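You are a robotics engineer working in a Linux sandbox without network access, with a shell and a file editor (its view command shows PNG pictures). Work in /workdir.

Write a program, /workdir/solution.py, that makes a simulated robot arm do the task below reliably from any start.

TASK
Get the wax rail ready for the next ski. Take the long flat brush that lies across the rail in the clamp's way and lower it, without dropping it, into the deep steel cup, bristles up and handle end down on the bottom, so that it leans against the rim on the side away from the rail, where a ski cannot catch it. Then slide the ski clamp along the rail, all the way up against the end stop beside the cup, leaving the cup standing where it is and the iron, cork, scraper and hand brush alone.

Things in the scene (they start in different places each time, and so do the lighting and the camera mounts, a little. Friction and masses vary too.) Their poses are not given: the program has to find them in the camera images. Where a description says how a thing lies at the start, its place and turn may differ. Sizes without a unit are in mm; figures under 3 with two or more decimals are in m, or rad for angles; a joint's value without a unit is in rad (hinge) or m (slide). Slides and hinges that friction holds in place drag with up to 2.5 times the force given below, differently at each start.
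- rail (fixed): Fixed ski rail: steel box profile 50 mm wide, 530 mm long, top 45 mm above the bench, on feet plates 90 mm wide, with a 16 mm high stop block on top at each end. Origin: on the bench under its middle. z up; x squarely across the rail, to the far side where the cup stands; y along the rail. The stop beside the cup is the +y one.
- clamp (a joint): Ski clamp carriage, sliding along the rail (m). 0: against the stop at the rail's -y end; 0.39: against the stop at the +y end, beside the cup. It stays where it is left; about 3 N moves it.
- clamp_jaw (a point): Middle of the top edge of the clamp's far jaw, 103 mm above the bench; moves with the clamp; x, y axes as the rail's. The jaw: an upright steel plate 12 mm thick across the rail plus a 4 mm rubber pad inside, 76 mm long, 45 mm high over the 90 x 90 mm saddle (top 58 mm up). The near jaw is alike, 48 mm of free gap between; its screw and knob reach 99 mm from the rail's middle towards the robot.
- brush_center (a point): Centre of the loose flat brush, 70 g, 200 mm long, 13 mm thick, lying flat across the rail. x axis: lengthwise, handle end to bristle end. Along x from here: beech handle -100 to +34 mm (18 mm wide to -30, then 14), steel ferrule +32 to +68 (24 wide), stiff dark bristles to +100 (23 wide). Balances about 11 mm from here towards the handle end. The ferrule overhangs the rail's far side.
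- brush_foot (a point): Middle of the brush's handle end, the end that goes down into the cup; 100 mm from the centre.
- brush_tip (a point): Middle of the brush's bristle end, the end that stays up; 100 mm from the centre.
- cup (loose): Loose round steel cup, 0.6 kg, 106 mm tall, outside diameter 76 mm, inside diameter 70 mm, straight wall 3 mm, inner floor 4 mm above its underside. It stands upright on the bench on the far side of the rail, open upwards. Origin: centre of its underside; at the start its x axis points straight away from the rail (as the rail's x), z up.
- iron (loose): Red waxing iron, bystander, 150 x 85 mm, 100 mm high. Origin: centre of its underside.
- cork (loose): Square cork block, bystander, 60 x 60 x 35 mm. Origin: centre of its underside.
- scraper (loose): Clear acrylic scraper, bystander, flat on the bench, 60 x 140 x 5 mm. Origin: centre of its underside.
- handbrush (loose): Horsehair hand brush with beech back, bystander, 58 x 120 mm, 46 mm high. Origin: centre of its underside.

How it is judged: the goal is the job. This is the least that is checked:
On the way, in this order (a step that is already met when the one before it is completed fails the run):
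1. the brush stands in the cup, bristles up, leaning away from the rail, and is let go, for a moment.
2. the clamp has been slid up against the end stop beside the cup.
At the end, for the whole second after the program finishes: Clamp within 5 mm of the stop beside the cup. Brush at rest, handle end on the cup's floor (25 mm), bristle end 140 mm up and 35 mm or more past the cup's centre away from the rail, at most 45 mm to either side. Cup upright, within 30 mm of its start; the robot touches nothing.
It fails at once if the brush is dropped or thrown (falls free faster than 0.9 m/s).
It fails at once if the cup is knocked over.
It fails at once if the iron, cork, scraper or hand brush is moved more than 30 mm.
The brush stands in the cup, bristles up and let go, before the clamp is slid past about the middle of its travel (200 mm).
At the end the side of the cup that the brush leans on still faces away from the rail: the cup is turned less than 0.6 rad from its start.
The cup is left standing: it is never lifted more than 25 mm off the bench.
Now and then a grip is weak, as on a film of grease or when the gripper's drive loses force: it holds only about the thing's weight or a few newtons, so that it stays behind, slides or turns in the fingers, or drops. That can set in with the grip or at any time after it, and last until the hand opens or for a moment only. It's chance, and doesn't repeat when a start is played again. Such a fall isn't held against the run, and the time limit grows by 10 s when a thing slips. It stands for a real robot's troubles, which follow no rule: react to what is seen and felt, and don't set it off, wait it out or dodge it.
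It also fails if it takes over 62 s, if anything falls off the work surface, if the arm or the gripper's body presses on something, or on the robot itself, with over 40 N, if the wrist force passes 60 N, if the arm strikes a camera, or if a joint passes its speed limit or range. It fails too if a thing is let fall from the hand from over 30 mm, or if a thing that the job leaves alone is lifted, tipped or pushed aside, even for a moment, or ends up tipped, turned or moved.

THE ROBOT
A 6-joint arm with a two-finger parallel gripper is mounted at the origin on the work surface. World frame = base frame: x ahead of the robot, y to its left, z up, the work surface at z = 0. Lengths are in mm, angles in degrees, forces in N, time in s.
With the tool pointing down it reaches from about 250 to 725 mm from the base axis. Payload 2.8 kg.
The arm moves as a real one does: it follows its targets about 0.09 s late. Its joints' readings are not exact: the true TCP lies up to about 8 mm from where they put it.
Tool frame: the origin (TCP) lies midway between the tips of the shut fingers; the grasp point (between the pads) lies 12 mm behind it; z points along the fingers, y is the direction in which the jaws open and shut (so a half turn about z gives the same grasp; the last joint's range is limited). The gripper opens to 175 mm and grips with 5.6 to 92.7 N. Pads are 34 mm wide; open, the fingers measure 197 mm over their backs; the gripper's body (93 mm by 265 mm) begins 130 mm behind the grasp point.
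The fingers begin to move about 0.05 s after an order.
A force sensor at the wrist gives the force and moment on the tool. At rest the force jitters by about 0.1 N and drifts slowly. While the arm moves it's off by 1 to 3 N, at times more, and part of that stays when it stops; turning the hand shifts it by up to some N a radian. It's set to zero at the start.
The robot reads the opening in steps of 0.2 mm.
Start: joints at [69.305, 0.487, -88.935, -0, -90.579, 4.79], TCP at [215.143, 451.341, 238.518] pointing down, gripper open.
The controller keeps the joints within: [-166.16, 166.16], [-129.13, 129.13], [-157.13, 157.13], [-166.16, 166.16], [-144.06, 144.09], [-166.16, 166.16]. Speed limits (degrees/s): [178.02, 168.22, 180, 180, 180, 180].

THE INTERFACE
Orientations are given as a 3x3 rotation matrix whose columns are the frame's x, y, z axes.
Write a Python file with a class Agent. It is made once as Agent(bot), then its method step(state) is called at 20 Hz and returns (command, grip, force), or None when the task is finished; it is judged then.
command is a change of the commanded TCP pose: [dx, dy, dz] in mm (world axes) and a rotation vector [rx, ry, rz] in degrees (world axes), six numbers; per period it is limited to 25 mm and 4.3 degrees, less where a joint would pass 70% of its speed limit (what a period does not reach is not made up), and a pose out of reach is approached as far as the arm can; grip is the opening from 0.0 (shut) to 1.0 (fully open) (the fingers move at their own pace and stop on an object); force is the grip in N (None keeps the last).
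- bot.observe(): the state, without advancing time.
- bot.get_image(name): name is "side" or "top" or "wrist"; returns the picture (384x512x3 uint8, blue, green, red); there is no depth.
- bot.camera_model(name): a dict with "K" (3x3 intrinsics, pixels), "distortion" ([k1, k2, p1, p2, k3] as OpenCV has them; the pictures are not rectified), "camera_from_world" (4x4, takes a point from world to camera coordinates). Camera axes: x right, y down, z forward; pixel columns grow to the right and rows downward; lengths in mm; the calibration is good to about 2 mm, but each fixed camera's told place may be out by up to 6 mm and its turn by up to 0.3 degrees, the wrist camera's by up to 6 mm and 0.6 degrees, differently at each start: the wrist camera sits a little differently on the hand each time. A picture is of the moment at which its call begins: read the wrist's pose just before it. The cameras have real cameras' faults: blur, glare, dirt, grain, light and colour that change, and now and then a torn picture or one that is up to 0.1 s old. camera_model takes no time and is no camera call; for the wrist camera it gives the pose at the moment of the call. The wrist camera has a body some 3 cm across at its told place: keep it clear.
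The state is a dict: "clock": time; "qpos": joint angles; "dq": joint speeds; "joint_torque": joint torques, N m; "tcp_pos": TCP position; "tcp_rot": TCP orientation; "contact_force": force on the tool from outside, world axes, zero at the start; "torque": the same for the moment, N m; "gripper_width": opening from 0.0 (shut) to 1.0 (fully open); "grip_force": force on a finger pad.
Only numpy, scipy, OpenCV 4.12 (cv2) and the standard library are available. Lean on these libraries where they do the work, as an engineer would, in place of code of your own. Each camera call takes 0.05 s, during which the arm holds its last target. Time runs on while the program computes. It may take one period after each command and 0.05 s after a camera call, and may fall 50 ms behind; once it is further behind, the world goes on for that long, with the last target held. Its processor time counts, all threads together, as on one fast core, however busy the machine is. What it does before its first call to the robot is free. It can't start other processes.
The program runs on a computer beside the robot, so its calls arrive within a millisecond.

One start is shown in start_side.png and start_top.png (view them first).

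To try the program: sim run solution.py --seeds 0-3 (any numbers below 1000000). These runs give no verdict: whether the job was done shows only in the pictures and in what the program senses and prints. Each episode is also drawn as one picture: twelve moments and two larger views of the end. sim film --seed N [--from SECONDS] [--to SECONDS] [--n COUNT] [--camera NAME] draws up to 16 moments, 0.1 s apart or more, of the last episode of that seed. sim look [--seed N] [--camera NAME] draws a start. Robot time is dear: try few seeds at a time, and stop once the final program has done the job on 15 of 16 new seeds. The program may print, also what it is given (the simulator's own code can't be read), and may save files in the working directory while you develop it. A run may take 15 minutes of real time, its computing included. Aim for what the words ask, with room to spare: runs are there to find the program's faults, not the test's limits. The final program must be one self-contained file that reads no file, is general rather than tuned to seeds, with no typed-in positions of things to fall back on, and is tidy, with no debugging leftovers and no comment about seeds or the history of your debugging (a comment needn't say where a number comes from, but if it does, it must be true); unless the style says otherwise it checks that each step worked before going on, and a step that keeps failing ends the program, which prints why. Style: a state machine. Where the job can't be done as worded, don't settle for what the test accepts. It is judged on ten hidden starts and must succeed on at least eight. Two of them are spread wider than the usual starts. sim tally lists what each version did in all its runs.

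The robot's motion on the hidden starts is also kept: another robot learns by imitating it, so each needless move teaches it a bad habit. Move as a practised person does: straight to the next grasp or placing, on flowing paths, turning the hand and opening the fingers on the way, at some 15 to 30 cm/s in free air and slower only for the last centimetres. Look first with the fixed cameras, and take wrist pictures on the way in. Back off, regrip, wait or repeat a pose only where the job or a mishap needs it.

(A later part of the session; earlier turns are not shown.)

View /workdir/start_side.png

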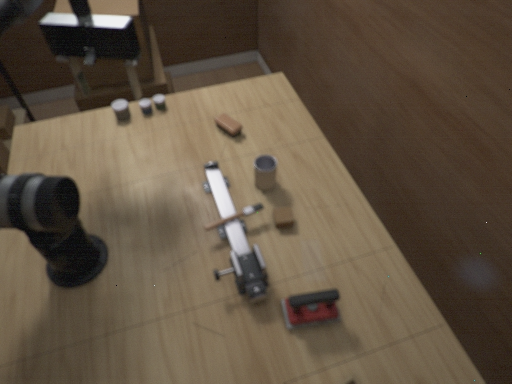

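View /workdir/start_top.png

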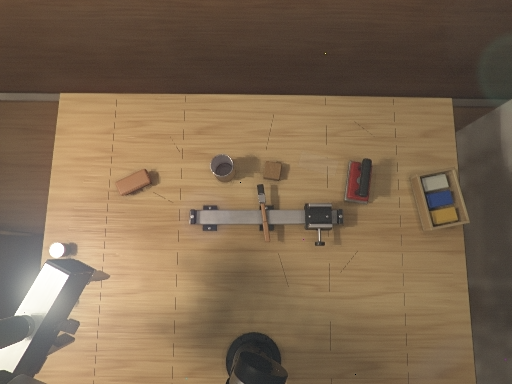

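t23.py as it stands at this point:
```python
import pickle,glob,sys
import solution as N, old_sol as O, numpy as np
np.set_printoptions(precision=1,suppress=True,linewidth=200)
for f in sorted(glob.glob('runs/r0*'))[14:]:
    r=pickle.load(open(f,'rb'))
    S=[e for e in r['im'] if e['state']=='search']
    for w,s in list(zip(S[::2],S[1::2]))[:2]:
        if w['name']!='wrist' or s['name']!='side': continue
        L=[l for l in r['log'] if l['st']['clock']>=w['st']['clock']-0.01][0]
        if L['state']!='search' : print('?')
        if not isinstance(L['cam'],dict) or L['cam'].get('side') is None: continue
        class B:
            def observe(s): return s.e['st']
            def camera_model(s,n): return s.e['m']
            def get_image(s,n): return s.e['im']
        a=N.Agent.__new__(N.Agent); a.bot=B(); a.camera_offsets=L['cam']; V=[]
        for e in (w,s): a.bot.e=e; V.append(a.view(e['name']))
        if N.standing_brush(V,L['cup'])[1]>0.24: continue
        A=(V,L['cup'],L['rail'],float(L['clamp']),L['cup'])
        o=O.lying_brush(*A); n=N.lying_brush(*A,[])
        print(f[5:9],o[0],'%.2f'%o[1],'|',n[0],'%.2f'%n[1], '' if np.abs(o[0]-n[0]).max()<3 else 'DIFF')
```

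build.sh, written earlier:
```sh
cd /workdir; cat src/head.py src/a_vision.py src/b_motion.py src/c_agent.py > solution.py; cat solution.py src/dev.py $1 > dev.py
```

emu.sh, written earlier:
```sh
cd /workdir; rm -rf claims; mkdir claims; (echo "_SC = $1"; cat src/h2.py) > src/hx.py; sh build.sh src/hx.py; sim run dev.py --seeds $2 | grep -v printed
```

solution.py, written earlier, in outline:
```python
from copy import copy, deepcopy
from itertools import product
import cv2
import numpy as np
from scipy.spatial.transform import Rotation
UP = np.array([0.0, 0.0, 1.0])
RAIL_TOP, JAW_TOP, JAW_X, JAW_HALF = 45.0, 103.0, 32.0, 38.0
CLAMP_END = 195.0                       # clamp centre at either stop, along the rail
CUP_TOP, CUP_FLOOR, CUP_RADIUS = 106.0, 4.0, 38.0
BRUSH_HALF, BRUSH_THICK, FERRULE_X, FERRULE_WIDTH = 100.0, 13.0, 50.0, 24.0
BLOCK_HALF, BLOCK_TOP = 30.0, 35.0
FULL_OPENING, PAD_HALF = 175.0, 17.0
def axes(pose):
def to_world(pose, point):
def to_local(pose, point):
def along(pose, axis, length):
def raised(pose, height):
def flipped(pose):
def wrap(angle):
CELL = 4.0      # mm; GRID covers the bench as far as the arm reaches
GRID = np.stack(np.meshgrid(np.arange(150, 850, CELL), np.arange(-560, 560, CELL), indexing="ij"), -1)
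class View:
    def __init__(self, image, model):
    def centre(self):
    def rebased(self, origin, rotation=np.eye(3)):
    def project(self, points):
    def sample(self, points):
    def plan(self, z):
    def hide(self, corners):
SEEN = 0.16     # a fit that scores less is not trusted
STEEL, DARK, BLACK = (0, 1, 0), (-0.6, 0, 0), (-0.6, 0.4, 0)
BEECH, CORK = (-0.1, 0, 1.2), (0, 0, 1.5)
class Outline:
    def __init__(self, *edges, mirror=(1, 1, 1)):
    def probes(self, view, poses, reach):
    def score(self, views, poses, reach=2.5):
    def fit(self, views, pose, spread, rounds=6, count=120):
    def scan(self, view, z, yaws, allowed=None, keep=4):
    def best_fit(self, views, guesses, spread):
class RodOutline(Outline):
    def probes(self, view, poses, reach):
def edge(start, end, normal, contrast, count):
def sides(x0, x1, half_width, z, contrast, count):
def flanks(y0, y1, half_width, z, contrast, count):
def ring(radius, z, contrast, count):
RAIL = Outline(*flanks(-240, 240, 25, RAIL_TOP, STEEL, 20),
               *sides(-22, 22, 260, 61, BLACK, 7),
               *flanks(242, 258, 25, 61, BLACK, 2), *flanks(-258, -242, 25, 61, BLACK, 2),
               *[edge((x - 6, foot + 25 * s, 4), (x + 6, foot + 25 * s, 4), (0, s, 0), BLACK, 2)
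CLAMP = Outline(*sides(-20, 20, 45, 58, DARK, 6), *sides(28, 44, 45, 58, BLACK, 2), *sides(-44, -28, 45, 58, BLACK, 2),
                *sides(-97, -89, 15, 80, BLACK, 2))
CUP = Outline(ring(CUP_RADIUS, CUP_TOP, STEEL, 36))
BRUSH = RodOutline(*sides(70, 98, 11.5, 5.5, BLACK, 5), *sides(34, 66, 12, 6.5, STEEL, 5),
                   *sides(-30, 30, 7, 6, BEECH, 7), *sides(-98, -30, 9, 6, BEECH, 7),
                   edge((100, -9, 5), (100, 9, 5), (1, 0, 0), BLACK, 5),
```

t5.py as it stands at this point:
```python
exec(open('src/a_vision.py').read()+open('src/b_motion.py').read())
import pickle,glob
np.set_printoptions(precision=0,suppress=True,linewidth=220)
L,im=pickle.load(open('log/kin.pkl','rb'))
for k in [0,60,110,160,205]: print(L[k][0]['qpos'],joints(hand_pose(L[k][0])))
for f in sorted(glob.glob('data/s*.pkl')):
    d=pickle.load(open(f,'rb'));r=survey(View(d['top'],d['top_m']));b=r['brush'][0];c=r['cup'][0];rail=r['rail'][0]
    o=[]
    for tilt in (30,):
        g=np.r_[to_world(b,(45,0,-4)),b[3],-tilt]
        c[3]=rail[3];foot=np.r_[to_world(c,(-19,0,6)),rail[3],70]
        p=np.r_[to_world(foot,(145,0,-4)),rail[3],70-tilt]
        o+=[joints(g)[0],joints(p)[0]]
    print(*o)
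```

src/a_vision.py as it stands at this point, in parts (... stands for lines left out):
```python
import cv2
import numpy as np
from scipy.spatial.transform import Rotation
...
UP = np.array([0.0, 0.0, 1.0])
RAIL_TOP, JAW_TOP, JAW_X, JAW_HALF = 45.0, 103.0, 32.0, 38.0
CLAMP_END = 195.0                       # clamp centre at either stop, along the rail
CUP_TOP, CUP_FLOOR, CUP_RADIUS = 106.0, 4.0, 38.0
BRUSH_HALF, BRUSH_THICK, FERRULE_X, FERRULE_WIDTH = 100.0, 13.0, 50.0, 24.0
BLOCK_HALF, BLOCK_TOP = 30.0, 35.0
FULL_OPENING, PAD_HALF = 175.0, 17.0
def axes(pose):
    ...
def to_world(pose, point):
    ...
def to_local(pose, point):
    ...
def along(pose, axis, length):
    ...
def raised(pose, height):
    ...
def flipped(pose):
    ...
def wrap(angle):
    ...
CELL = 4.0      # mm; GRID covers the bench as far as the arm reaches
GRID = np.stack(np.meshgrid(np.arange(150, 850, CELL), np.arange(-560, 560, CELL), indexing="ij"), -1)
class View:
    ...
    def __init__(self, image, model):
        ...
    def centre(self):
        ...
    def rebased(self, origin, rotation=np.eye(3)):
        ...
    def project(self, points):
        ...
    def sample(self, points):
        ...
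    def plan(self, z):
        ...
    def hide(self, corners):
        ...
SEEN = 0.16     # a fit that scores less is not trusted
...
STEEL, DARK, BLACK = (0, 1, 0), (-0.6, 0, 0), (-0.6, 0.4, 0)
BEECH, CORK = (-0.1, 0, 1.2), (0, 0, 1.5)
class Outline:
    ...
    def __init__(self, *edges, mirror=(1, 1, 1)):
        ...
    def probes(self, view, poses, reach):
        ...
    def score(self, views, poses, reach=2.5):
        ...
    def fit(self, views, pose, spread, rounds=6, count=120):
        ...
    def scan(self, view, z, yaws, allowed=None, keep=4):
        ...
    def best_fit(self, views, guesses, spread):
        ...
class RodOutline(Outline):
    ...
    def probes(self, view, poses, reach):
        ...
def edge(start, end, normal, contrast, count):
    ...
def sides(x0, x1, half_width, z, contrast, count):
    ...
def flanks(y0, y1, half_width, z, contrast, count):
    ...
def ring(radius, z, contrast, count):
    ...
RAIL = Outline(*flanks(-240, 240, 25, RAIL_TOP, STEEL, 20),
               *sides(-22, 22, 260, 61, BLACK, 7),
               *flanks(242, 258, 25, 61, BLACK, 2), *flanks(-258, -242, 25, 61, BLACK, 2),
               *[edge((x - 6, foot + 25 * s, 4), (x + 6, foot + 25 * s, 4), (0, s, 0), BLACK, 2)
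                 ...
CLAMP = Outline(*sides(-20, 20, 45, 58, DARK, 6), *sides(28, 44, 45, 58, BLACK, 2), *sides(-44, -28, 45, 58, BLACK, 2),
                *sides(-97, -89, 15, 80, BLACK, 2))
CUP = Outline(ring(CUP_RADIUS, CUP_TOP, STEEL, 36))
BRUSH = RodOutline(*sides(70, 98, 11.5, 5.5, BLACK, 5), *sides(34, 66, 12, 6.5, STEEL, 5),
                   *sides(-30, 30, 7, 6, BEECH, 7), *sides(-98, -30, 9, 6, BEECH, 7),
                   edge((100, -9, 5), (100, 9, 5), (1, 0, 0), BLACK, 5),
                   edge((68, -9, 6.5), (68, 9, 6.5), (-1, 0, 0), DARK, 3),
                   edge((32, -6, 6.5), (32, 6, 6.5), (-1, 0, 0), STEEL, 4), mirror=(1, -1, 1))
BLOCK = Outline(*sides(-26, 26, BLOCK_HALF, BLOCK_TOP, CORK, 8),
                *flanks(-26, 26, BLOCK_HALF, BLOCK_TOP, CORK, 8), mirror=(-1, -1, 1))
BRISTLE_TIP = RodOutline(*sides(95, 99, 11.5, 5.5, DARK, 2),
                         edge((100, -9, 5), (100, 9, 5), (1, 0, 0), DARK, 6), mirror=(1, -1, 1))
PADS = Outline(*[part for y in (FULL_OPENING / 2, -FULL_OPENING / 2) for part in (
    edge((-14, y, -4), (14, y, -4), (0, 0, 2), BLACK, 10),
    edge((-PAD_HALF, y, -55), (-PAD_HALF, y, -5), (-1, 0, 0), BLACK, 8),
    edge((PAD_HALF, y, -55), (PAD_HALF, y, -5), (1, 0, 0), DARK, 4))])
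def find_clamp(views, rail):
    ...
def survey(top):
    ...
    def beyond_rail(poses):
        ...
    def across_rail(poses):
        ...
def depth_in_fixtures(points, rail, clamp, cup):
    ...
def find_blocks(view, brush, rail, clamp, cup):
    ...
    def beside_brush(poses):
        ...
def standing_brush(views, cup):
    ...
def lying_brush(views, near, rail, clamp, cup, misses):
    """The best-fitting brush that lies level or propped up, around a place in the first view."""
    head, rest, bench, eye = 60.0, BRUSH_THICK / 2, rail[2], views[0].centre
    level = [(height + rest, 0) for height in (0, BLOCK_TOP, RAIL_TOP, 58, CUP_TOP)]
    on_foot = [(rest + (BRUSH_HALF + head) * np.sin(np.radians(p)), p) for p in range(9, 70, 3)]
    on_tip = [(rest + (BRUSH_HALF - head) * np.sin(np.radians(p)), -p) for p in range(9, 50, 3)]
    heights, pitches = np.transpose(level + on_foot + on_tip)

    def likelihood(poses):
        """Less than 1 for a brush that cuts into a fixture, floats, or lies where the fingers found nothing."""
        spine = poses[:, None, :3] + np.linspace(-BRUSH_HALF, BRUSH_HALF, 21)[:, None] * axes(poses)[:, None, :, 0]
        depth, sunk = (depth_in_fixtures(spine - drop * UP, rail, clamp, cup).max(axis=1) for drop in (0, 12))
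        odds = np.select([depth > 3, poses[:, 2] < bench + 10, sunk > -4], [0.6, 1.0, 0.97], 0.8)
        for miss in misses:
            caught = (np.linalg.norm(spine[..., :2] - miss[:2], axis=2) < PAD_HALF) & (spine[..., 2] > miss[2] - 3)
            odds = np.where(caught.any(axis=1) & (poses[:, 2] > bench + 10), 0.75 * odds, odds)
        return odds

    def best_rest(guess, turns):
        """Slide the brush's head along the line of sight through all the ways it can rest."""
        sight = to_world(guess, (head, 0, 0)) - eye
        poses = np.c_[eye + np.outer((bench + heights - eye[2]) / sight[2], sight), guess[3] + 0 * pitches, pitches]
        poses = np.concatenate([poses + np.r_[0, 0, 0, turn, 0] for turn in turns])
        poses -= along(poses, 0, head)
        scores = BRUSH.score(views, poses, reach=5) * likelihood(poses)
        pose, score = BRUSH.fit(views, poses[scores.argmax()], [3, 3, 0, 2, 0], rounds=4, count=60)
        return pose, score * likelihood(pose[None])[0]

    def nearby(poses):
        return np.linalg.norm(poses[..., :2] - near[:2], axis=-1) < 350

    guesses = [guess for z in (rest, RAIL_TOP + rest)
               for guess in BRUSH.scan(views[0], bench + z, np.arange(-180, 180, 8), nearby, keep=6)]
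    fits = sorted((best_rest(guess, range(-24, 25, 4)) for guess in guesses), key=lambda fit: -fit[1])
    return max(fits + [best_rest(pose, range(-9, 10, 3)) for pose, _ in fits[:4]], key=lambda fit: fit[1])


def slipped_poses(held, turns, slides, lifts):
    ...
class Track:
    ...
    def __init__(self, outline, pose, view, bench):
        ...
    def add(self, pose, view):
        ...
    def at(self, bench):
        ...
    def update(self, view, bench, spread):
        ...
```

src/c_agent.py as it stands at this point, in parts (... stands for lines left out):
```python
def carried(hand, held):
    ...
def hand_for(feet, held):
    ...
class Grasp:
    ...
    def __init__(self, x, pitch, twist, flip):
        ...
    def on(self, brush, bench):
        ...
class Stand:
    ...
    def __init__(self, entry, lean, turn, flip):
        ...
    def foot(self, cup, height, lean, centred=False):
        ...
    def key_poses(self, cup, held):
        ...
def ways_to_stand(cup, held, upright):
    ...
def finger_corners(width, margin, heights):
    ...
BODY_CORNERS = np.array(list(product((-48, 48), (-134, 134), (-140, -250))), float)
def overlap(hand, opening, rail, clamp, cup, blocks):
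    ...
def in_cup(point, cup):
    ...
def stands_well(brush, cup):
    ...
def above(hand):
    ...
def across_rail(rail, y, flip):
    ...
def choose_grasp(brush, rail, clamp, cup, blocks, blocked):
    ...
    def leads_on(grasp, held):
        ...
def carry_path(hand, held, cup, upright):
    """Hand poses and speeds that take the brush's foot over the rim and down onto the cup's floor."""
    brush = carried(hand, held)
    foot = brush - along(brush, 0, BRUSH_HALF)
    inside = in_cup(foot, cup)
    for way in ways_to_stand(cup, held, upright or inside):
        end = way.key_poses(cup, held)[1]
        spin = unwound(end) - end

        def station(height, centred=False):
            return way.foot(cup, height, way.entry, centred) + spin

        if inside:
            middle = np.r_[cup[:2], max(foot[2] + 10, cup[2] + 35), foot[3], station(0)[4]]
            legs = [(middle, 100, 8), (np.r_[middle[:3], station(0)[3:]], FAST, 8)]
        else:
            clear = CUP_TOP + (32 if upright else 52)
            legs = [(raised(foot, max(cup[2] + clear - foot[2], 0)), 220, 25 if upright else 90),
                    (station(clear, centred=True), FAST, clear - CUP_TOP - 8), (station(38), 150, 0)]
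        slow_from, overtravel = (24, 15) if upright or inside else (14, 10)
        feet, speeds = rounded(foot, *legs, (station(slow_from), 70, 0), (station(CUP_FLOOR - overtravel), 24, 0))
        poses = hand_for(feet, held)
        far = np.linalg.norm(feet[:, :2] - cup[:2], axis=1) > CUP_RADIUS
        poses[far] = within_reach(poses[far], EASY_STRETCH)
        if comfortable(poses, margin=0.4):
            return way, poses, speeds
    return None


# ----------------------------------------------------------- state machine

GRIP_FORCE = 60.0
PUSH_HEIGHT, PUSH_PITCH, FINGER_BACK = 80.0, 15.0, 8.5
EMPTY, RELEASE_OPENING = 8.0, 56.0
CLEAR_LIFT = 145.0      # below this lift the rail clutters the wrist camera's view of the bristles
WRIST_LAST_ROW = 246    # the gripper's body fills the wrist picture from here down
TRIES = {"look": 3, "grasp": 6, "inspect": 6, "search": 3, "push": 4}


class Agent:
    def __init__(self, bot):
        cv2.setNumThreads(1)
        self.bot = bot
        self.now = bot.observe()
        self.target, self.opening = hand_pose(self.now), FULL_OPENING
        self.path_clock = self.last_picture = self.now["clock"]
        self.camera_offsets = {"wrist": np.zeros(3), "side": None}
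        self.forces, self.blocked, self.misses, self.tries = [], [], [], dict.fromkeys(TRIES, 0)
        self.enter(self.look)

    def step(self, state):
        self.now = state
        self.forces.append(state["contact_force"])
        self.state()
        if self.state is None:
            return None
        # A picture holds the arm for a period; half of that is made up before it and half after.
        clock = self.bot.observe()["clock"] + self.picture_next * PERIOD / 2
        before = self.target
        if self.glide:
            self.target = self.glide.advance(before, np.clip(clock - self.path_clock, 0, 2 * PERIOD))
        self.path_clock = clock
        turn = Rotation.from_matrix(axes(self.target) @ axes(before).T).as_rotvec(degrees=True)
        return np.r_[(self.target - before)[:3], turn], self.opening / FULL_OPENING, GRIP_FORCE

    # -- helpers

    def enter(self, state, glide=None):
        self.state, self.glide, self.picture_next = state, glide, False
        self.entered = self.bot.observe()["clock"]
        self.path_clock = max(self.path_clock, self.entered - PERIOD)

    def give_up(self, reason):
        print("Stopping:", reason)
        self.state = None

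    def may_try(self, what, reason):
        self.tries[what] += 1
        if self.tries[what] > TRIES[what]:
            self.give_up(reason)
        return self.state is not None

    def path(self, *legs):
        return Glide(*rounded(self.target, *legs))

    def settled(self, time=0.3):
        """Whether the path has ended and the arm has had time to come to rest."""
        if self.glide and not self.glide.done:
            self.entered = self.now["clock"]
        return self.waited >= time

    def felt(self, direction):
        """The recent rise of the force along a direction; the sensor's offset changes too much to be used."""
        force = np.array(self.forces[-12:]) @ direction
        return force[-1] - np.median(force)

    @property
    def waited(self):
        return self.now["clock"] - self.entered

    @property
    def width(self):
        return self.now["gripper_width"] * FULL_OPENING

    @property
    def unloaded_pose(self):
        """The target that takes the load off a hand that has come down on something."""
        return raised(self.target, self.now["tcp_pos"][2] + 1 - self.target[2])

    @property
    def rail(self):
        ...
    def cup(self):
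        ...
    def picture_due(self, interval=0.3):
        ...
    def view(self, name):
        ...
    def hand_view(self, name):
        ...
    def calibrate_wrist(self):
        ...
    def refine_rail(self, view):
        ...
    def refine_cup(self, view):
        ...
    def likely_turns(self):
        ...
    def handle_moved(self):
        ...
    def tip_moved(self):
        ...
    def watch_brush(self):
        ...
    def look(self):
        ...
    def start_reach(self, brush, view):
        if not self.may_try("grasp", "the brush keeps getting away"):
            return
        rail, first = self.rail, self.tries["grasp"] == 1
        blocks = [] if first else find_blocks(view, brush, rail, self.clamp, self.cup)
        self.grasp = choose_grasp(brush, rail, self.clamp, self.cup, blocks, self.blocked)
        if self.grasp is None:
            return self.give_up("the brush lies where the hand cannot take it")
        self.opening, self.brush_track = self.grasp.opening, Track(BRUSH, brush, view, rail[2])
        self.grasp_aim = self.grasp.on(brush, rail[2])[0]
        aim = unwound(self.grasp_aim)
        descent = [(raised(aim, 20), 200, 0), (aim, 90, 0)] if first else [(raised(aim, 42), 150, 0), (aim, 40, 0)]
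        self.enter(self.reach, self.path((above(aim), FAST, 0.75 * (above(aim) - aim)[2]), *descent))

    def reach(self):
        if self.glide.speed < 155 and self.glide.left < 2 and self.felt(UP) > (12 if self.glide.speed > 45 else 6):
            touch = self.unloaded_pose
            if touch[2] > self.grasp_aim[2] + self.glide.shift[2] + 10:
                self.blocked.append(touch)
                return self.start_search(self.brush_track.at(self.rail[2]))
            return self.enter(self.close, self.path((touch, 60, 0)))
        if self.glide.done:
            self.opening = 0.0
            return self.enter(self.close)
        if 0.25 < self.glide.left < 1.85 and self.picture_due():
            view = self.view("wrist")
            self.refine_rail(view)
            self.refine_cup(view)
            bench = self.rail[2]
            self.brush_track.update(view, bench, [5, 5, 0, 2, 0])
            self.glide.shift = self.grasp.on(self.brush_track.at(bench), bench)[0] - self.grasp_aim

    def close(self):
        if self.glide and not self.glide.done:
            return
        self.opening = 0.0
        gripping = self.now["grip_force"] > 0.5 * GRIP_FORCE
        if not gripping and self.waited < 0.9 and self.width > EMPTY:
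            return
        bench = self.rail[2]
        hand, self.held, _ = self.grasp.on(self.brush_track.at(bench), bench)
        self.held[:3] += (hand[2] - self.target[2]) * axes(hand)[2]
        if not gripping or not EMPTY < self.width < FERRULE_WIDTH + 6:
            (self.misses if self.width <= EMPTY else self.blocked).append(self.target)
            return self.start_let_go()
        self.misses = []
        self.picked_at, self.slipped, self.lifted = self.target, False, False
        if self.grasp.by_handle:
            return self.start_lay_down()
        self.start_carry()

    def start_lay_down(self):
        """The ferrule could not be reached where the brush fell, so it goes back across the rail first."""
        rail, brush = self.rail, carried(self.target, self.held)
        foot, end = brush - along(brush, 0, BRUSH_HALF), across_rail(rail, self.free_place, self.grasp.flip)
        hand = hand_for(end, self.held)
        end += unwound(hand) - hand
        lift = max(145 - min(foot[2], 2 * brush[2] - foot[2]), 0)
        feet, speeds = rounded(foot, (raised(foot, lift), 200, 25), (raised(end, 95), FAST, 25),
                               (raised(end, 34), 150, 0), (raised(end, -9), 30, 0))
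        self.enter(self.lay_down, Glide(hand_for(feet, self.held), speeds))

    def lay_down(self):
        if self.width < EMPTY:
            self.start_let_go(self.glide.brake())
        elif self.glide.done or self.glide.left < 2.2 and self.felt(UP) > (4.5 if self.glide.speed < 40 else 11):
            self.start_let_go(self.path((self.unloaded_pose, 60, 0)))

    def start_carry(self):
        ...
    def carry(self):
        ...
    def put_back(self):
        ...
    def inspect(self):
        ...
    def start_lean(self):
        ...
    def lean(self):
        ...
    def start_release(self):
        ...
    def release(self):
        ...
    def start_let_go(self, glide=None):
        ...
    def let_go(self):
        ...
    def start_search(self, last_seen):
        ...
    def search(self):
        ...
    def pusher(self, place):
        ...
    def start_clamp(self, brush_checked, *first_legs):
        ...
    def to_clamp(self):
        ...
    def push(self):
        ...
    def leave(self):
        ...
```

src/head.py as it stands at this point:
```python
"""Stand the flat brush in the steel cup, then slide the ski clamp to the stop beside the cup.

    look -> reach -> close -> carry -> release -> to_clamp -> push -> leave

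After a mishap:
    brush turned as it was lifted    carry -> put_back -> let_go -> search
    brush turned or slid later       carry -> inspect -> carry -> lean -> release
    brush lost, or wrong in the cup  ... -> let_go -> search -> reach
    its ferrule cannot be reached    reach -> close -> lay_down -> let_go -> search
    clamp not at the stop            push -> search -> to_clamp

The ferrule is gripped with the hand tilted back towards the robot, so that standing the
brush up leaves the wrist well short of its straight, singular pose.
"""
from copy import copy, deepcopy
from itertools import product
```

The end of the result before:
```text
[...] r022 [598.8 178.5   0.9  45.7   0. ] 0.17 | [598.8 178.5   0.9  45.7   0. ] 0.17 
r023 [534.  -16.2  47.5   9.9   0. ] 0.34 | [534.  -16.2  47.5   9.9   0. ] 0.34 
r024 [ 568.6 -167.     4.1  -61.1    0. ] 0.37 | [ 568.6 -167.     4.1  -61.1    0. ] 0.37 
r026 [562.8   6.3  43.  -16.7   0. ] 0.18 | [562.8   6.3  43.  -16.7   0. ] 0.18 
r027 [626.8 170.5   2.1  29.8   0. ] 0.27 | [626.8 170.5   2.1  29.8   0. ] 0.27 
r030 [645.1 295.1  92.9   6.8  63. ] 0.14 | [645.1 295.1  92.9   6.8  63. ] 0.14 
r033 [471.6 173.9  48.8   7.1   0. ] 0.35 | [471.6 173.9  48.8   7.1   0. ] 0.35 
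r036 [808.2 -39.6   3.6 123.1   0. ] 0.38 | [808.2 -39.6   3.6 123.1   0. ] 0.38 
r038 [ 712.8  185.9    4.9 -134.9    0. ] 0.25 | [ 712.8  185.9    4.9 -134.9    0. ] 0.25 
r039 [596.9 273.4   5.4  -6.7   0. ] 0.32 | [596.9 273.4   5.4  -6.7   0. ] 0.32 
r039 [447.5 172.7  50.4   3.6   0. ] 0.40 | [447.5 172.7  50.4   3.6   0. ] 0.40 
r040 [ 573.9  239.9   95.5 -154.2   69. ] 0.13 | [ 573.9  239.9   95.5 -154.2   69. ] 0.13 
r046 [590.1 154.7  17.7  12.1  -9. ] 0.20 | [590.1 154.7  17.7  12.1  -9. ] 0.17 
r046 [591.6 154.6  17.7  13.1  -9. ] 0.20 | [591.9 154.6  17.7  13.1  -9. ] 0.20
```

```bash
cd /workdir && cat >> t23.py <<'E'
        if f[5:9]=='r046':
            for V_ in (V,V[:1],V[1:]):
                print(N.BRUSH.fit(V_,np.r_[598,157,2,12,0],[4,4,0,2,0]), N.BRUSH.score(V_,n[0]))
            print(N.lying_brush(*A,[np.r_[549.5,149.7,18.7,11,0]]))
            print(N.BRUSH.scan(V[0],2,np.arange(-180,180,8),keep=6))
E
sed -i 's/\[14:\]/[46:47]/' t23.py; python t23.py
```

```text
r046 [590.1 154.7  17.7  12.1  -9. ] 0.20 | [590.1 154.7  17.7  12.1  -9. ] 0.17 
(array([590.2, 156.5,   2. ,  12. ,   0. ]), np.float32(0.14758593)) [0.2]
(array([592.7, 153. ,   2. ,  13.5,   0. ]), np.float32(0.29618928)) [0.3]
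(array([587.7, 165.8,   2. ,   8.7,   0. ]), np.float32(0.16387561)) [0.1]
(array([589.9, 156.2,   2. ,  12.1,   0. ]), np.float64(0.146784245967865))
[[ 622. -356.    2. -164.    0.]
 [ 694. -336.    2.   12.    0.]
 [ 590.  156.    2.   12.    0.]
 [ 478.  104.    2.  -76.    0.]
 [ 462.  180.    2.  100.    0.]
 [ 438.  -68.    2.  -76.    0.]]
r046 [591.6 154.6  17.7  13.1  -9. ] 0.20 | [591.9 154.6  17.7  13.1  -9. ] 0.20 
(array([593.2, 156.4,   2. ,  12.2,   0. ]), np.float32(0.18615474)) [0.2]
(array([594.1, 155.2,   2. ,  12.9,   0. ]), np.float32(0.35774073)) [0.4]
(array([586.4, 166.6,   2. ,   7.7,   0. ]), np.float32(0.1686116)) [0.1]
(array([593.4, 158.1,   2. ,  10.8,   0. ]), np.float64(0.18294969201087952))
[[ 622. -352.    2. -164.    0.]
 [ 690. -336.    2.   12.    0.]
 [ 602. -380.    2.  100.    0.]
 [ 614. -432.    2.  -76.    0.]
 [ 594.  156.    2.   12.    0.]
 [ 722. -348.    2.  108.    0.]]
```

```bash
cd /workdir && cat > t24.py <<'E'
import pickle,glob,sys
import solution as N, numpy as np, cv2
np.set_printoptions(precision=1,suppress=True,linewidth=200)
for f in sorted(glob.glob('runs/r0*'))[17:]:
    r=pickle.load(open(f,'rb'))
    S=[e for e in r['im'] if e['state']=='search' and e['name']=='side']
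    for s in S[:1]:
        L=[l for l in r['log'] if l['st']['clock']>=s['st']['clock']-0.1][0]
        if not isinstance(L['cam'],dict) or L['cam'].get('side') is None: continue
        v=N.View(s['im'],s['m'])
        a,sa=N.RAIL.fit([v],L['rail'],[7,7,0,0,0]); b,sb=N.CUP.fit([v],L['cup'],[7,7,0,0,0])
        print(f[5:9],L['cam']['side'],(a-L['rail'])[:2],'%.2f'%sa,(b-L['cup'])[:2],'%.2f'%sb)
E
python t24.py
```

```text
r017 [1.  7.6 0. ] [3.6 8.5] 0.22 [8.1 8.5] 0.32
r018 [6. 2. 0.] [6.2 2.6] 0.16 [-0.   9.3] 0.26
r019 [ 6.  -1.4  0. ] [ 7.3 -0.9] 0.16 [ 6.5 -0.1] 0.26
r020 [ 2.8 10.8  0. ] [ 5.8 10.7] 0.16 [-0.6 12.2] 0.26
r021 [-5.7  5.8  0. ] [-7.9  7. ] 0.11 [1.2 0.5] 0.33
r022 [ 5.2 -2.3  0. ] [ 4.8 -1.9] 0.18 [4.6 2.9] 0.26
r023 [-0.8  6.9  0. ] [-0.8  8.5] 0.17 [-5.8  6.8] 0.32
r024 [0.2 5.  0. ] [-0.6  4.1] 0.29 [6.  6.7] 0.37
r026 [-8.6  6.   0. ] [-8.6  6.2] 0.11 [-3.  -0.7] 0.32
r027 [ 5.1 -2.4  0. ] [ 4.8 -1.4] 0.18 [4.1 6.5] 0.26
r030 [-2.5  6.2  0. ] [-2.7  6.3] 0.19 [-4.3  4.6] 0.15
r033 [-2.7  6.   0. ] [-2.4  5.7] 0.18 [0.4 7.9] 0.26
r034 [6.5 8.1 0. ] [6.4 8. ] 0.32 [ 3.7 10.5] 0.28
r036 [0.8 1.4 0. ] [0.7 1.8] 0.12 [1.4 0.9] 0.23
r037 [3.4 3.6 0. ] [4.  3.6] 0.09 [6.6 8.1] 0.21
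r038 [5.7 6.7 0. ] [5.8 8.6] 0.16 [ 5.4 20. ] 0.28
r039 [3.8 8.2 0. ] [3.8 9. ] 0.22 [6.7 5.2] 0.28
r040 [0.7 5.7 0. ] [0.4 3.8] 0.12 [ 1.8 12.1] 0.21
r041 [-1.1 -0.2  0. ] [-0.9 -1.4] 0.17 [-2.8 -4. ] 0.25
r046 [ 3.8 -0.1  0. ] [ 8.5 -0.1] 0.07 [ 3.9 12.6] 0.20
r047 [1.  1.5 0. ] [1.4 2.9] 0.12 [-3.5  0.9] 0.20
```

```bash
cd /workdir && python - <<'E'
def rep(f,a,b):
    s=open(f).read(); assert s.count(a)==1,(a,s.count(a)); open(f,'w').write(s.replace(a,b))
v='src/a_vision.py'
rep(v,'''    def best_rest(guess, turns):
        """Slide the brush's head along the line of sight through all the ways it can rest."""
        sight = to_world(guess, (head, 0, 0)) - eye
        poses = np.c_[eye + np.outer((bench + heights - eye[2]) / sight[2], sight), guess[3] + 0 * pitches, pitches]
        poses = np.concatenate([poses + np.r_[0, 0, 0, turn, 0] for turn in turns])
        poses -= along(poses, 0, head)
''','''    def rests(guess, turns):
        """The brush with its head slid along the line of sight into all the ways it can rest, flat first."""
        sight = to_world(guess, (head, 0, 0)) - eye
        poses = np.c_[eye + np.outer((bench + heights - eye[2]) / sight[2], sight), guess[3] + 0 * pitches, pitches]
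        poses = np.concatenate([poses + np.r_[0, 0, 0, turn, 0] for turn in turns])
        return poses - along(poses, 0, head)

    def best_rest(guess, turns):
        poses = rests(guess, turns)
''')
rep(v,'''    def nearby(poses):''','''    def agreement(guess):
        """Fit in the first view alone, and allow the others some error in their alignment."""
        pose, score = BRUSH.fit(views[:1], guess, [3, 3, 0, 2, 0], rounds=4, count=60)
        slack = np.array(list(product(range(-9, 10, 3), repeat=2))) @ np.eye(2, 5)
        return pose, (score + BRUSH.score(views[1:], pose + slack).max()) * likelihood(pose[None])[0]

    def nearby(poses):''')
rep(v,'''    return max(fits + [best_rest(pose, range(-9, 10, 3)) for pose, _ in fits[:4]], key=lambda fit: fit[1])
''','''    pose, score = max(fits + [best_rest(pose, range(-9, 10, 3)) for pose, _ in fits[:4]], key=lambda fit: fit[1])
    (pose, agreed), (flat, flat_agreed) = agreement(pose), agreement(rests(pose, [0])[0])
    print('      ',round(agreed,2),round(flat_agreed,2))
    return (pose, score) if agreed > flat_agreed else (flat, max(score, 0.45 * flat_agreed))
''')
E
sh build.sh; sed -i 's/\[46:47\]/[14:]/; /r046/,$d' t23.py; python t23.py
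```

```text
       0.72 0.23
r017 [476.9 -67.   46.4 -12.3   0. ] 0.36 | [473.9 -66.5  46.4 -13.1   0. ] 0.36 
       0.56 0.56
r018 [625.3 131.4   3.1  24.4   0. ] 0.23 | [626.1 130.2   3.1  23.9   0. ] 0.25 
       0.66 0.66
r019 [602.6 139.4   3.3  15.2   0. ] 0.32 | [602.5 139.    3.3  14.8   0. ] 0.32 
       0.45 0.45
r020 [662.4 102.8   4.7  22.4   0. ] 0.22 | [664.  100.9   4.7  24.2   0. ] 0.22 
       0.52 0.2
r021 [590.5  -1.1  30.    2.9 -15. ] 0.25 | [589.7  -1.1  30.    2.9 -15. ] 0.25 
       0.42 0.42
r022 [604.4 176.9   2.   43.    0. ] 0.19 | [604.7 176.3   2.   42.6   0. ] 0.19 
       0.34 0.34
r022 [598.8 178.5   0.9  45.7   0. ] 0.17 | [598.9 178.5   0.9  45.6   0. ] 0.17 
       0.71 0.24
r023 [534.  -16.2  47.5   9.9   0. ] 0.34 | [534.6 -17.6  47.5  10.3   0. ] 0.34 
       0.83 0.83
r024 [ 568.6 -167.     4.1  -61.1    0. ] 0.37 | [ 567.2 -168.1    4.1  -61.2    0. ] 0.37 
       0.39 0.11
r026 [562.8   6.3  43.  -16.7   0. ] 0.18 | [562.5   4.9  43.  -15.6   0. ] 0.18 
       0.59 0.59
r027 [626.8 170.5   2.1  29.8   0. ] 0.27 | [627.1 170.    2.1  29.5   0. ] 0.27 
       0.3 0.12
r030 [645.1 295.1  92.9   6.8  63. ] 0.14 | [645.4 294.7  92.9   7.1  63. ] 0.14 
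       0.73 0.25
r033 [471.6 173.9  48.8   7.1   0. ] 0.35 | [471.7 172.   48.8   7.7   0. ] 0.35 
       0.81 0.81
r036 [808.2 -39.6   3.6 123.1   0. ] 0.38 | [807.5 -40.7   3.6 123.1   0. ] 0.38 
       0.59 0.59
r038 [ 712.8  185.9    4.9 -134.9    0. ] 0.25 | [ 712.8  184.6    4.9 -135.4    0. ] 0.26 
       0.64 0.64
r039 [596.9 273.4   5.4  -6.7   0. ] 0.32 | [596.9 273.3   5.4  -6.8   0. ] 0.32 
       0.8 0.27
r039 [447.5 172.7  50.4   3.6   0. ] 0.40 | [447.3 172.2  50.4   3.8   0. ] 0.40 
       0.28 0.11
r040 [ 573.9  239.9   95.5 -154.2   69. ] 0.13 | [ 577.2  241.6   95.5 -153.2   69. ] 0.13 DIFF
       0.34 0.38
r046 [590.1 154.7  17.7  12.1  -9. ] 0.20 | [592.3 152.6   2.   13.2   0. ] 0.17 DIFF
       0.4 0.46
r046 [591.6 154.6  17.7  13.1  -9. ] 0.20 | [594.3 155.    2.   12.8   0. ] 0.21 DIFF
```

```bash
cd /workdir && python - <<'E'
def rep(f,a,b):
    s=open(f).read(); assert s.count(a)==1,(a,s.count(a)); open(f,'w').write(s.replace(a,b))
v='src/a_vision.py'
rep(v,"    print('      ',round(agreed,2),round(flat_agreed,2))\n","")
rep(v,"0.45 * flat_agreed","flat_agreed")
rep(v,"pose + slack).max()) * likelihood","pose + slack).max()) / 2 * likelihood")
E
rm -rf claims; mkdir claims; (echo "_SC = [(1.2,0,0.4,'handle')]"; cat src/h2.py src/h4.py) > src/hx.py; sh build.sh src/hx.py; sim run dev.py --seeds 33 | grep -v printed;  sh emu.sh "[(1.0,0,0.4),(0.3,1.0,9),(1.4,0.8,9)]" 44-46
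```

```text
seed 33: stopped at 14.44 s: the force at the wrist passed 60 N (14.44 s, 1.13 s of it while the program computed)
  peaks (forces smoothed over 0.04 s; joint_speed as a share of its limit): {'wrist_N': 62.1, 'joint_speed': 0.44}
    scenario (1.2, 0, 0.4, 'handle')
    0.00 reach w 174.9 {'x': 49, 'pitch': -28, 'twist': 0, 'flip': False, 'by_handle': False, 'opening': 60} brush [466.3  81.7  51.5   2.4   0. ]
    3.66 carry w 23.8 [20, 20, 0, False] held [-43.2   0.  -17.2   0.   28. ] bench -3.7
    5.56 let_go w 4.4 
    5.81 search w 41.4 
        standing_brush [590.2 188.3  89.5 -96.7  63.7] 0.02 tip [-18.2 -59.7 183.5]
        lying_brush [642.7 134.    2.2  11.9   0. ] 0.31 
    7.46 reach w 55.9 {'x': -11, 'pitch': 0, 'twist': 0, 'flip': False, 'by_handle': True, 'opening': 38} brush [642.7 134.    2.2  11.9   0. ]
    11.18 lay_down w 13.6 
    14.33 let_go w 13.6 
seed 33 drawn, picture: /workdir/pics/film_69_33.png
1 run
seed 44: ran (23.02 s, 1.02 s of it while the program computed)
  peaks (forces smoothed over 0.04 s; joint_speed as a share of its limit): {'wrist_N': 17.43, 'joint_speed': 0.57}
    scenario (1.0, 0, 0.4)
    0.00 reach w 174.9 {'x': 49, 'pitch': -28, 'twist': 0, 'flip': False, 'by_handle': False, 'opening': 60} brush [493.  -15.4  51.5  -4.    0. ]
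    4.03 carry w 23.8 [20, 20, 0, False] held [-43.3  -0.  -17.    0.   28. ] bench -2.9
    5.63 inspect w 28.0 
    5.78 let_go w 4.4 
    6.03 search w 41.4 
        standing_brush [ 661.6  119.    95.3 -105.    64.3] 0.06 tip [ -2.1 -63.3 187.4]
        lying_brush [637.1  52.3   4.5   5.8   0. ] 0.24 
    7.48 reach w 55.9 {'x': 62, 'pitch': -8, 'twist': 0, 'flip': False, 'by_handle': False, 'opening': 60} brush [637.1  52.3   4.5   5.8   0. ]
    11.22 carry w 12.7 [20, 20, 0, False] held [-61.    0.   -5.4   0.    8. ] bench -2.0
    15.22 release w 12.7 foot [-17.4   0.7   3.3] left 0.3
        standing_brush [ 642.2  138.3   93.6 -179.3   62.3] 0.17 tip [-69.  -13.9 184.1]
        standing_brush [671.7 120.   95.3 -16.1  68.3] 0.20 tip [ 59.9  -4.1 190.2]
    21.07 leave w 0.5 seated True togo -1.4
    21.62 END w 0.5 
    log /workdir/runs/r050_13797.pkl
seed 45: ran (21.7 s, 0.3 s of it while the program computed)
  peaks (forces smoothed over 0.04 s; joint_speed as a share of its limit): {'wrist_N': 13.92, 'joint_speed': 0.39}
    scenario (0.3, 1.0, 9)
    0.00 reach w 174.9 {'x': 49, 'pitch': -28, 'twist': 0, 'flip': False, 'by_handle': False, 'opening': 60} brush [495.7 -21.7  51.5 -24.1   0. ]
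    4.20 carry w 23.6 [20, 20, 0, False] held [-43.3   0.  -17.    0.   28. ] bench 0.1
          gf 0.635.05 inspect w 24.0 
          gf 0.78      gf 1.015.75 carry w 24.0 [0, 17, 0, True] held [ 25.4   0.  -63.5   0.  103.1] bench 0.1
          gf 0.99      gf 1.0011.95 lean w 24.0 foot [-15.1   0.2  -9.8] left -0.0
    13.00 release w 24.0 foot [-15.4   0.8 -12.3] left -0.1
        standing_brush [654.   47.5  95.7 170.2  65.5] 0.25 tip [-60.3  -7.4 186.6]
        standing_brush [696.1  35.3  97.4 -24.6  69. ] 0.40 tip [ 61.6  -2.4 190.7]
    19.75 leave w 0.5 seated True togo 1.6
    20.30 END w 0.5 
    log /workdir/runs/r049_13799.pkl
seed 46: ran (26.77 s, 1.02 s of it while the program computed)
  peaks (forces smoothed over 0.04 s; joint_speed as a share of its limit): {'wrist_N': 17.52, 'joint_speed': 0.5}
    scenario (1.4, 0.8, 9)
    0.00 reach w 174.9 {'x': 49, 'pitch': -28, 'twist': 0, 'flip': False, 'by_handle': False, 'opening': 60} brush [ 480.  -116.5   51.5    1.5    0. ]
    4.22 carry w 23.8 [20, 20, 0, False] held [-43.2   0.  -17.1   0.   28. ] bench -4.3
          gf 0.40      gf 0.006.67 let_go w 3.0 
    6.92 search w 40.9 
        standing_brush [608.7  51.4 101.2 149.8  86.2] 0.06 tip [-31.7  12.6 205.3]
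        lying_brush [825.6  75.1   2.2 173.3   0. ] 0.33 
    8.53 reach w 55.9 {'x': 49, 'pitch': -20, 'twist': 0, 'flip': False, 'by_handle': False, 'opening': 60} brush [825.6  75.1   2.2 173.3   0. ]
    14.22 carry w 23.3 [20, 20, 10, False] held [-44.    0.  -16.4   0.   20. ] bench -4.3
    19.82 release w 23.3 foot [-16.5  -3.3   5. ] left 0.4
        standing_brush [662.4  44.  101.2   7.5  81.4] 0.23 tip [ 46.4   4.  204.4]
    24.82 leave w 0.5 seated True togo 2.3
    25.37 END w 0.5 
    log /workdir/runs/r051_13802.pkl
seed 44 drawn, picture: /workdir/pics/film_72_44.png
seed 45 drawn, picture: /workdir/pics/film_72_45.png
seed 46 drawn, picture: /workdir/pics/film_72_46.png
3 run
```

```bash
cd /workdir && sim film --seed 33 --from 11 --to 14.5 --n 12 --camera side
```

```text
picture: /workdir/pics/part_6_33.png
```

View /workdir/pics/part_6_33.png

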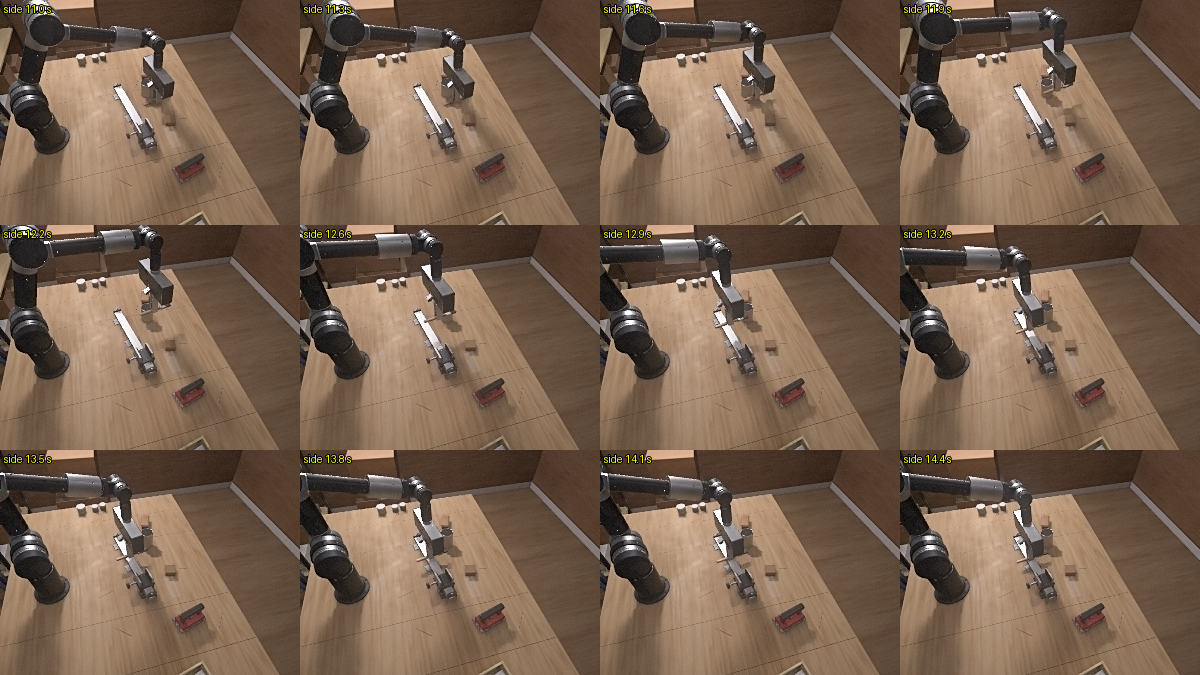

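```bash
cd /workdir && python - <<'E'
def rep(f,a,b):
    s=open(f).read(); assert s.count(a)==1,(a,s.count(a)); open(f,'w').write(s.replace(a,b))
c='src/c_agent.py'
rep(c,'''    @property
    def unloaded_pose(self):
        """The target that takes the load off a hand that has come down on something."""
        return raised(self.target, self.now["tcp_pos"][2] + 1 - self.target[2])

''','')
rep(c,'''    def settled(self, time=0.3):''','''    def flinch(self, height=2.0):
        """A path that at once takes the load off a hand that has come down on something."""
        glide = self.path((raised(self.target, max(self.now["tcp_pos"][2] - self.target[2], 0) + height), FAST, 0))
        glide.time = glide.times[-1]
        return glide

    def settled(self, time=0.3):''')
rep(c,'''            touch = self.unloaded_pose
            if touch[2] > self.grasp_aim[2] + self.glide.shift[2] + 10:
                self.blocked.append(touch)
                return self.start_search(self.brush_track.at(self.rail[2]))
            return self.enter(self.close, self.path((touch, 60, 0)))
''','''            if self.now["tcp_pos"][2] < self.grasp_aim[2] + self.glide.shift[2] + 9:
                return self.enter(self.close, self.flinch())
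            self.blocked.append(self.target)
            self.last_seen = self.brush_track.at(self.rail[2])
            return self.enter(self.back_off, self.flinch(6))
''')
rep(c,'''    def close(self):
        if self.glide and not self.glide.done:
            return
        self.opening = 0.0
''','''    def back_off(self):
        self.start_search(self.last_seen)

    def close(self):
        self.opening = 0.0
''')
rep(c,'''        end += unwound(hand) - hand
''','''        tips = hand[2] - PAD_HALF * np.sin(np.radians(abs(hand[4])))
        end = raised(end + unwound(hand) - hand, 4 + max(rail[2] + RAIL_TOP - tips, 0))
''')
rep(c,'''(raised(end, 34), 150, 0), (raised(end, -9), 30, 0))''','''(raised(end, 20), 150, 0), (end, 30, 0))''')
rep(c,'''        elif self.glide.done or self.glide.left < 2.2 and self.felt(UP) > (4.5 if self.glide.speed < 40 else 11):
            self.start_let_go(self.path((self.unloaded_pose, 60, 0)))
''','''        elif self.glide.left < 1.4 and self.felt(UP) > (4.5 if self.glide.speed < 40 else 11):
            self.start_let_go(self.flinch())
        elif self.settled(0.1):
            self.start_let_go()
''')
rep(c,'''(raised(aim, 42), 150, 0), (aim, 40, 0)]''','''(raised(aim, 42), 150, 0), (aim, 32, 0)]''')
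rep('src/head.py','''    clamp not at''','''    a finger lands on something      reach -> back_off -> search
    clamp not at''')
E
rm -rf claims; mkdir claims; (echo "_SC = [(1.2,0,0.4,'handle')]"; cat src/h2.py src/h4.py) > src/hx.py; sh build.sh src/hx.py; sed -i 's/(end, 30, 0))/(raised(end,-12), 32, 0))/' dev.py; sim run dev.py --seeds 33 | grep -v printed
```

```text
seed 33: ran (30.73 s, 2.08 s of it while the program computed)
  peaks (forces smoothed over 0.04 s; joint_speed as a share of its limit): {'wrist_N': 35.53, 'joint_speed': 0.51}
    scenario (1.2, 0, 0.4, 'handle')
    0.00 reach w 174.9 {'x': 49, 'pitch': -28, 'twist': 0, 'flip': False, 'by_handle': False, 'opening': 60} brush [466.3  81.7  51.5   2.4   0. ]
    3.67 carry w 23.8 [20, 20, 0, False] held [-43.2  -0.  -17.1   0.   28. ] bench -3.6
    5.58 let_go w 4.4 
    5.83 search w 41.4 
        standing_brush [ 594.4  188.8   89.9 -102.5   64. ] 0.05 tip [-17.8 -58.  183.7]
        lying_brush [635.6 118.8   2.6  -3.7   0. ] 0.30 
    7.47 reach w 55.9 {'x': -11, 'pitch': 0, 'twist': 0, 'flip': False, 'by_handle': True, 'opening': 60} brush [635.6 118.8   2.6  -3.7   0. ]
    11.66 lay_down w 13.6 
    14.51 let_go w 13.6 
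    14.71 search w 40.9 
        standing_brush [ 577.2  188.6   95.6 -136.9   68.9] 0.08 tip [-48.2 -34.6 193.8]
        lying_brush [463.6  72.7  46.6   8.7   0. ] 0.30 
    16.31 reach w 55.9 {'x': 49, 'pitch': -28, 'twist': 0, 'flip': False, 'by_handle': False, 'opening': 60} brush [463.6  72.7  46.6   8.7   0. ]
    20.13 carry w 23.8 [20, 20, 0, False] held [-43.3  -0.  -17.    0.   28. ] bench -3.5
    23.68 release w 23.8 foot [-17.8   0.5   3.5] left 0.4
        standing_brush [610.1 210.5  92.1  10.2  61.6] 0.28 tip [ 71.2  -1.2 183.6]
    28.78 leave w 0.5 seated True togo 1.5
    29.33 END w 0.5 
    log /workdir/runs/r052_21936.pkl
seed 33 drawn, picture: /workdir/pics/film_73_33.png
1 run
```

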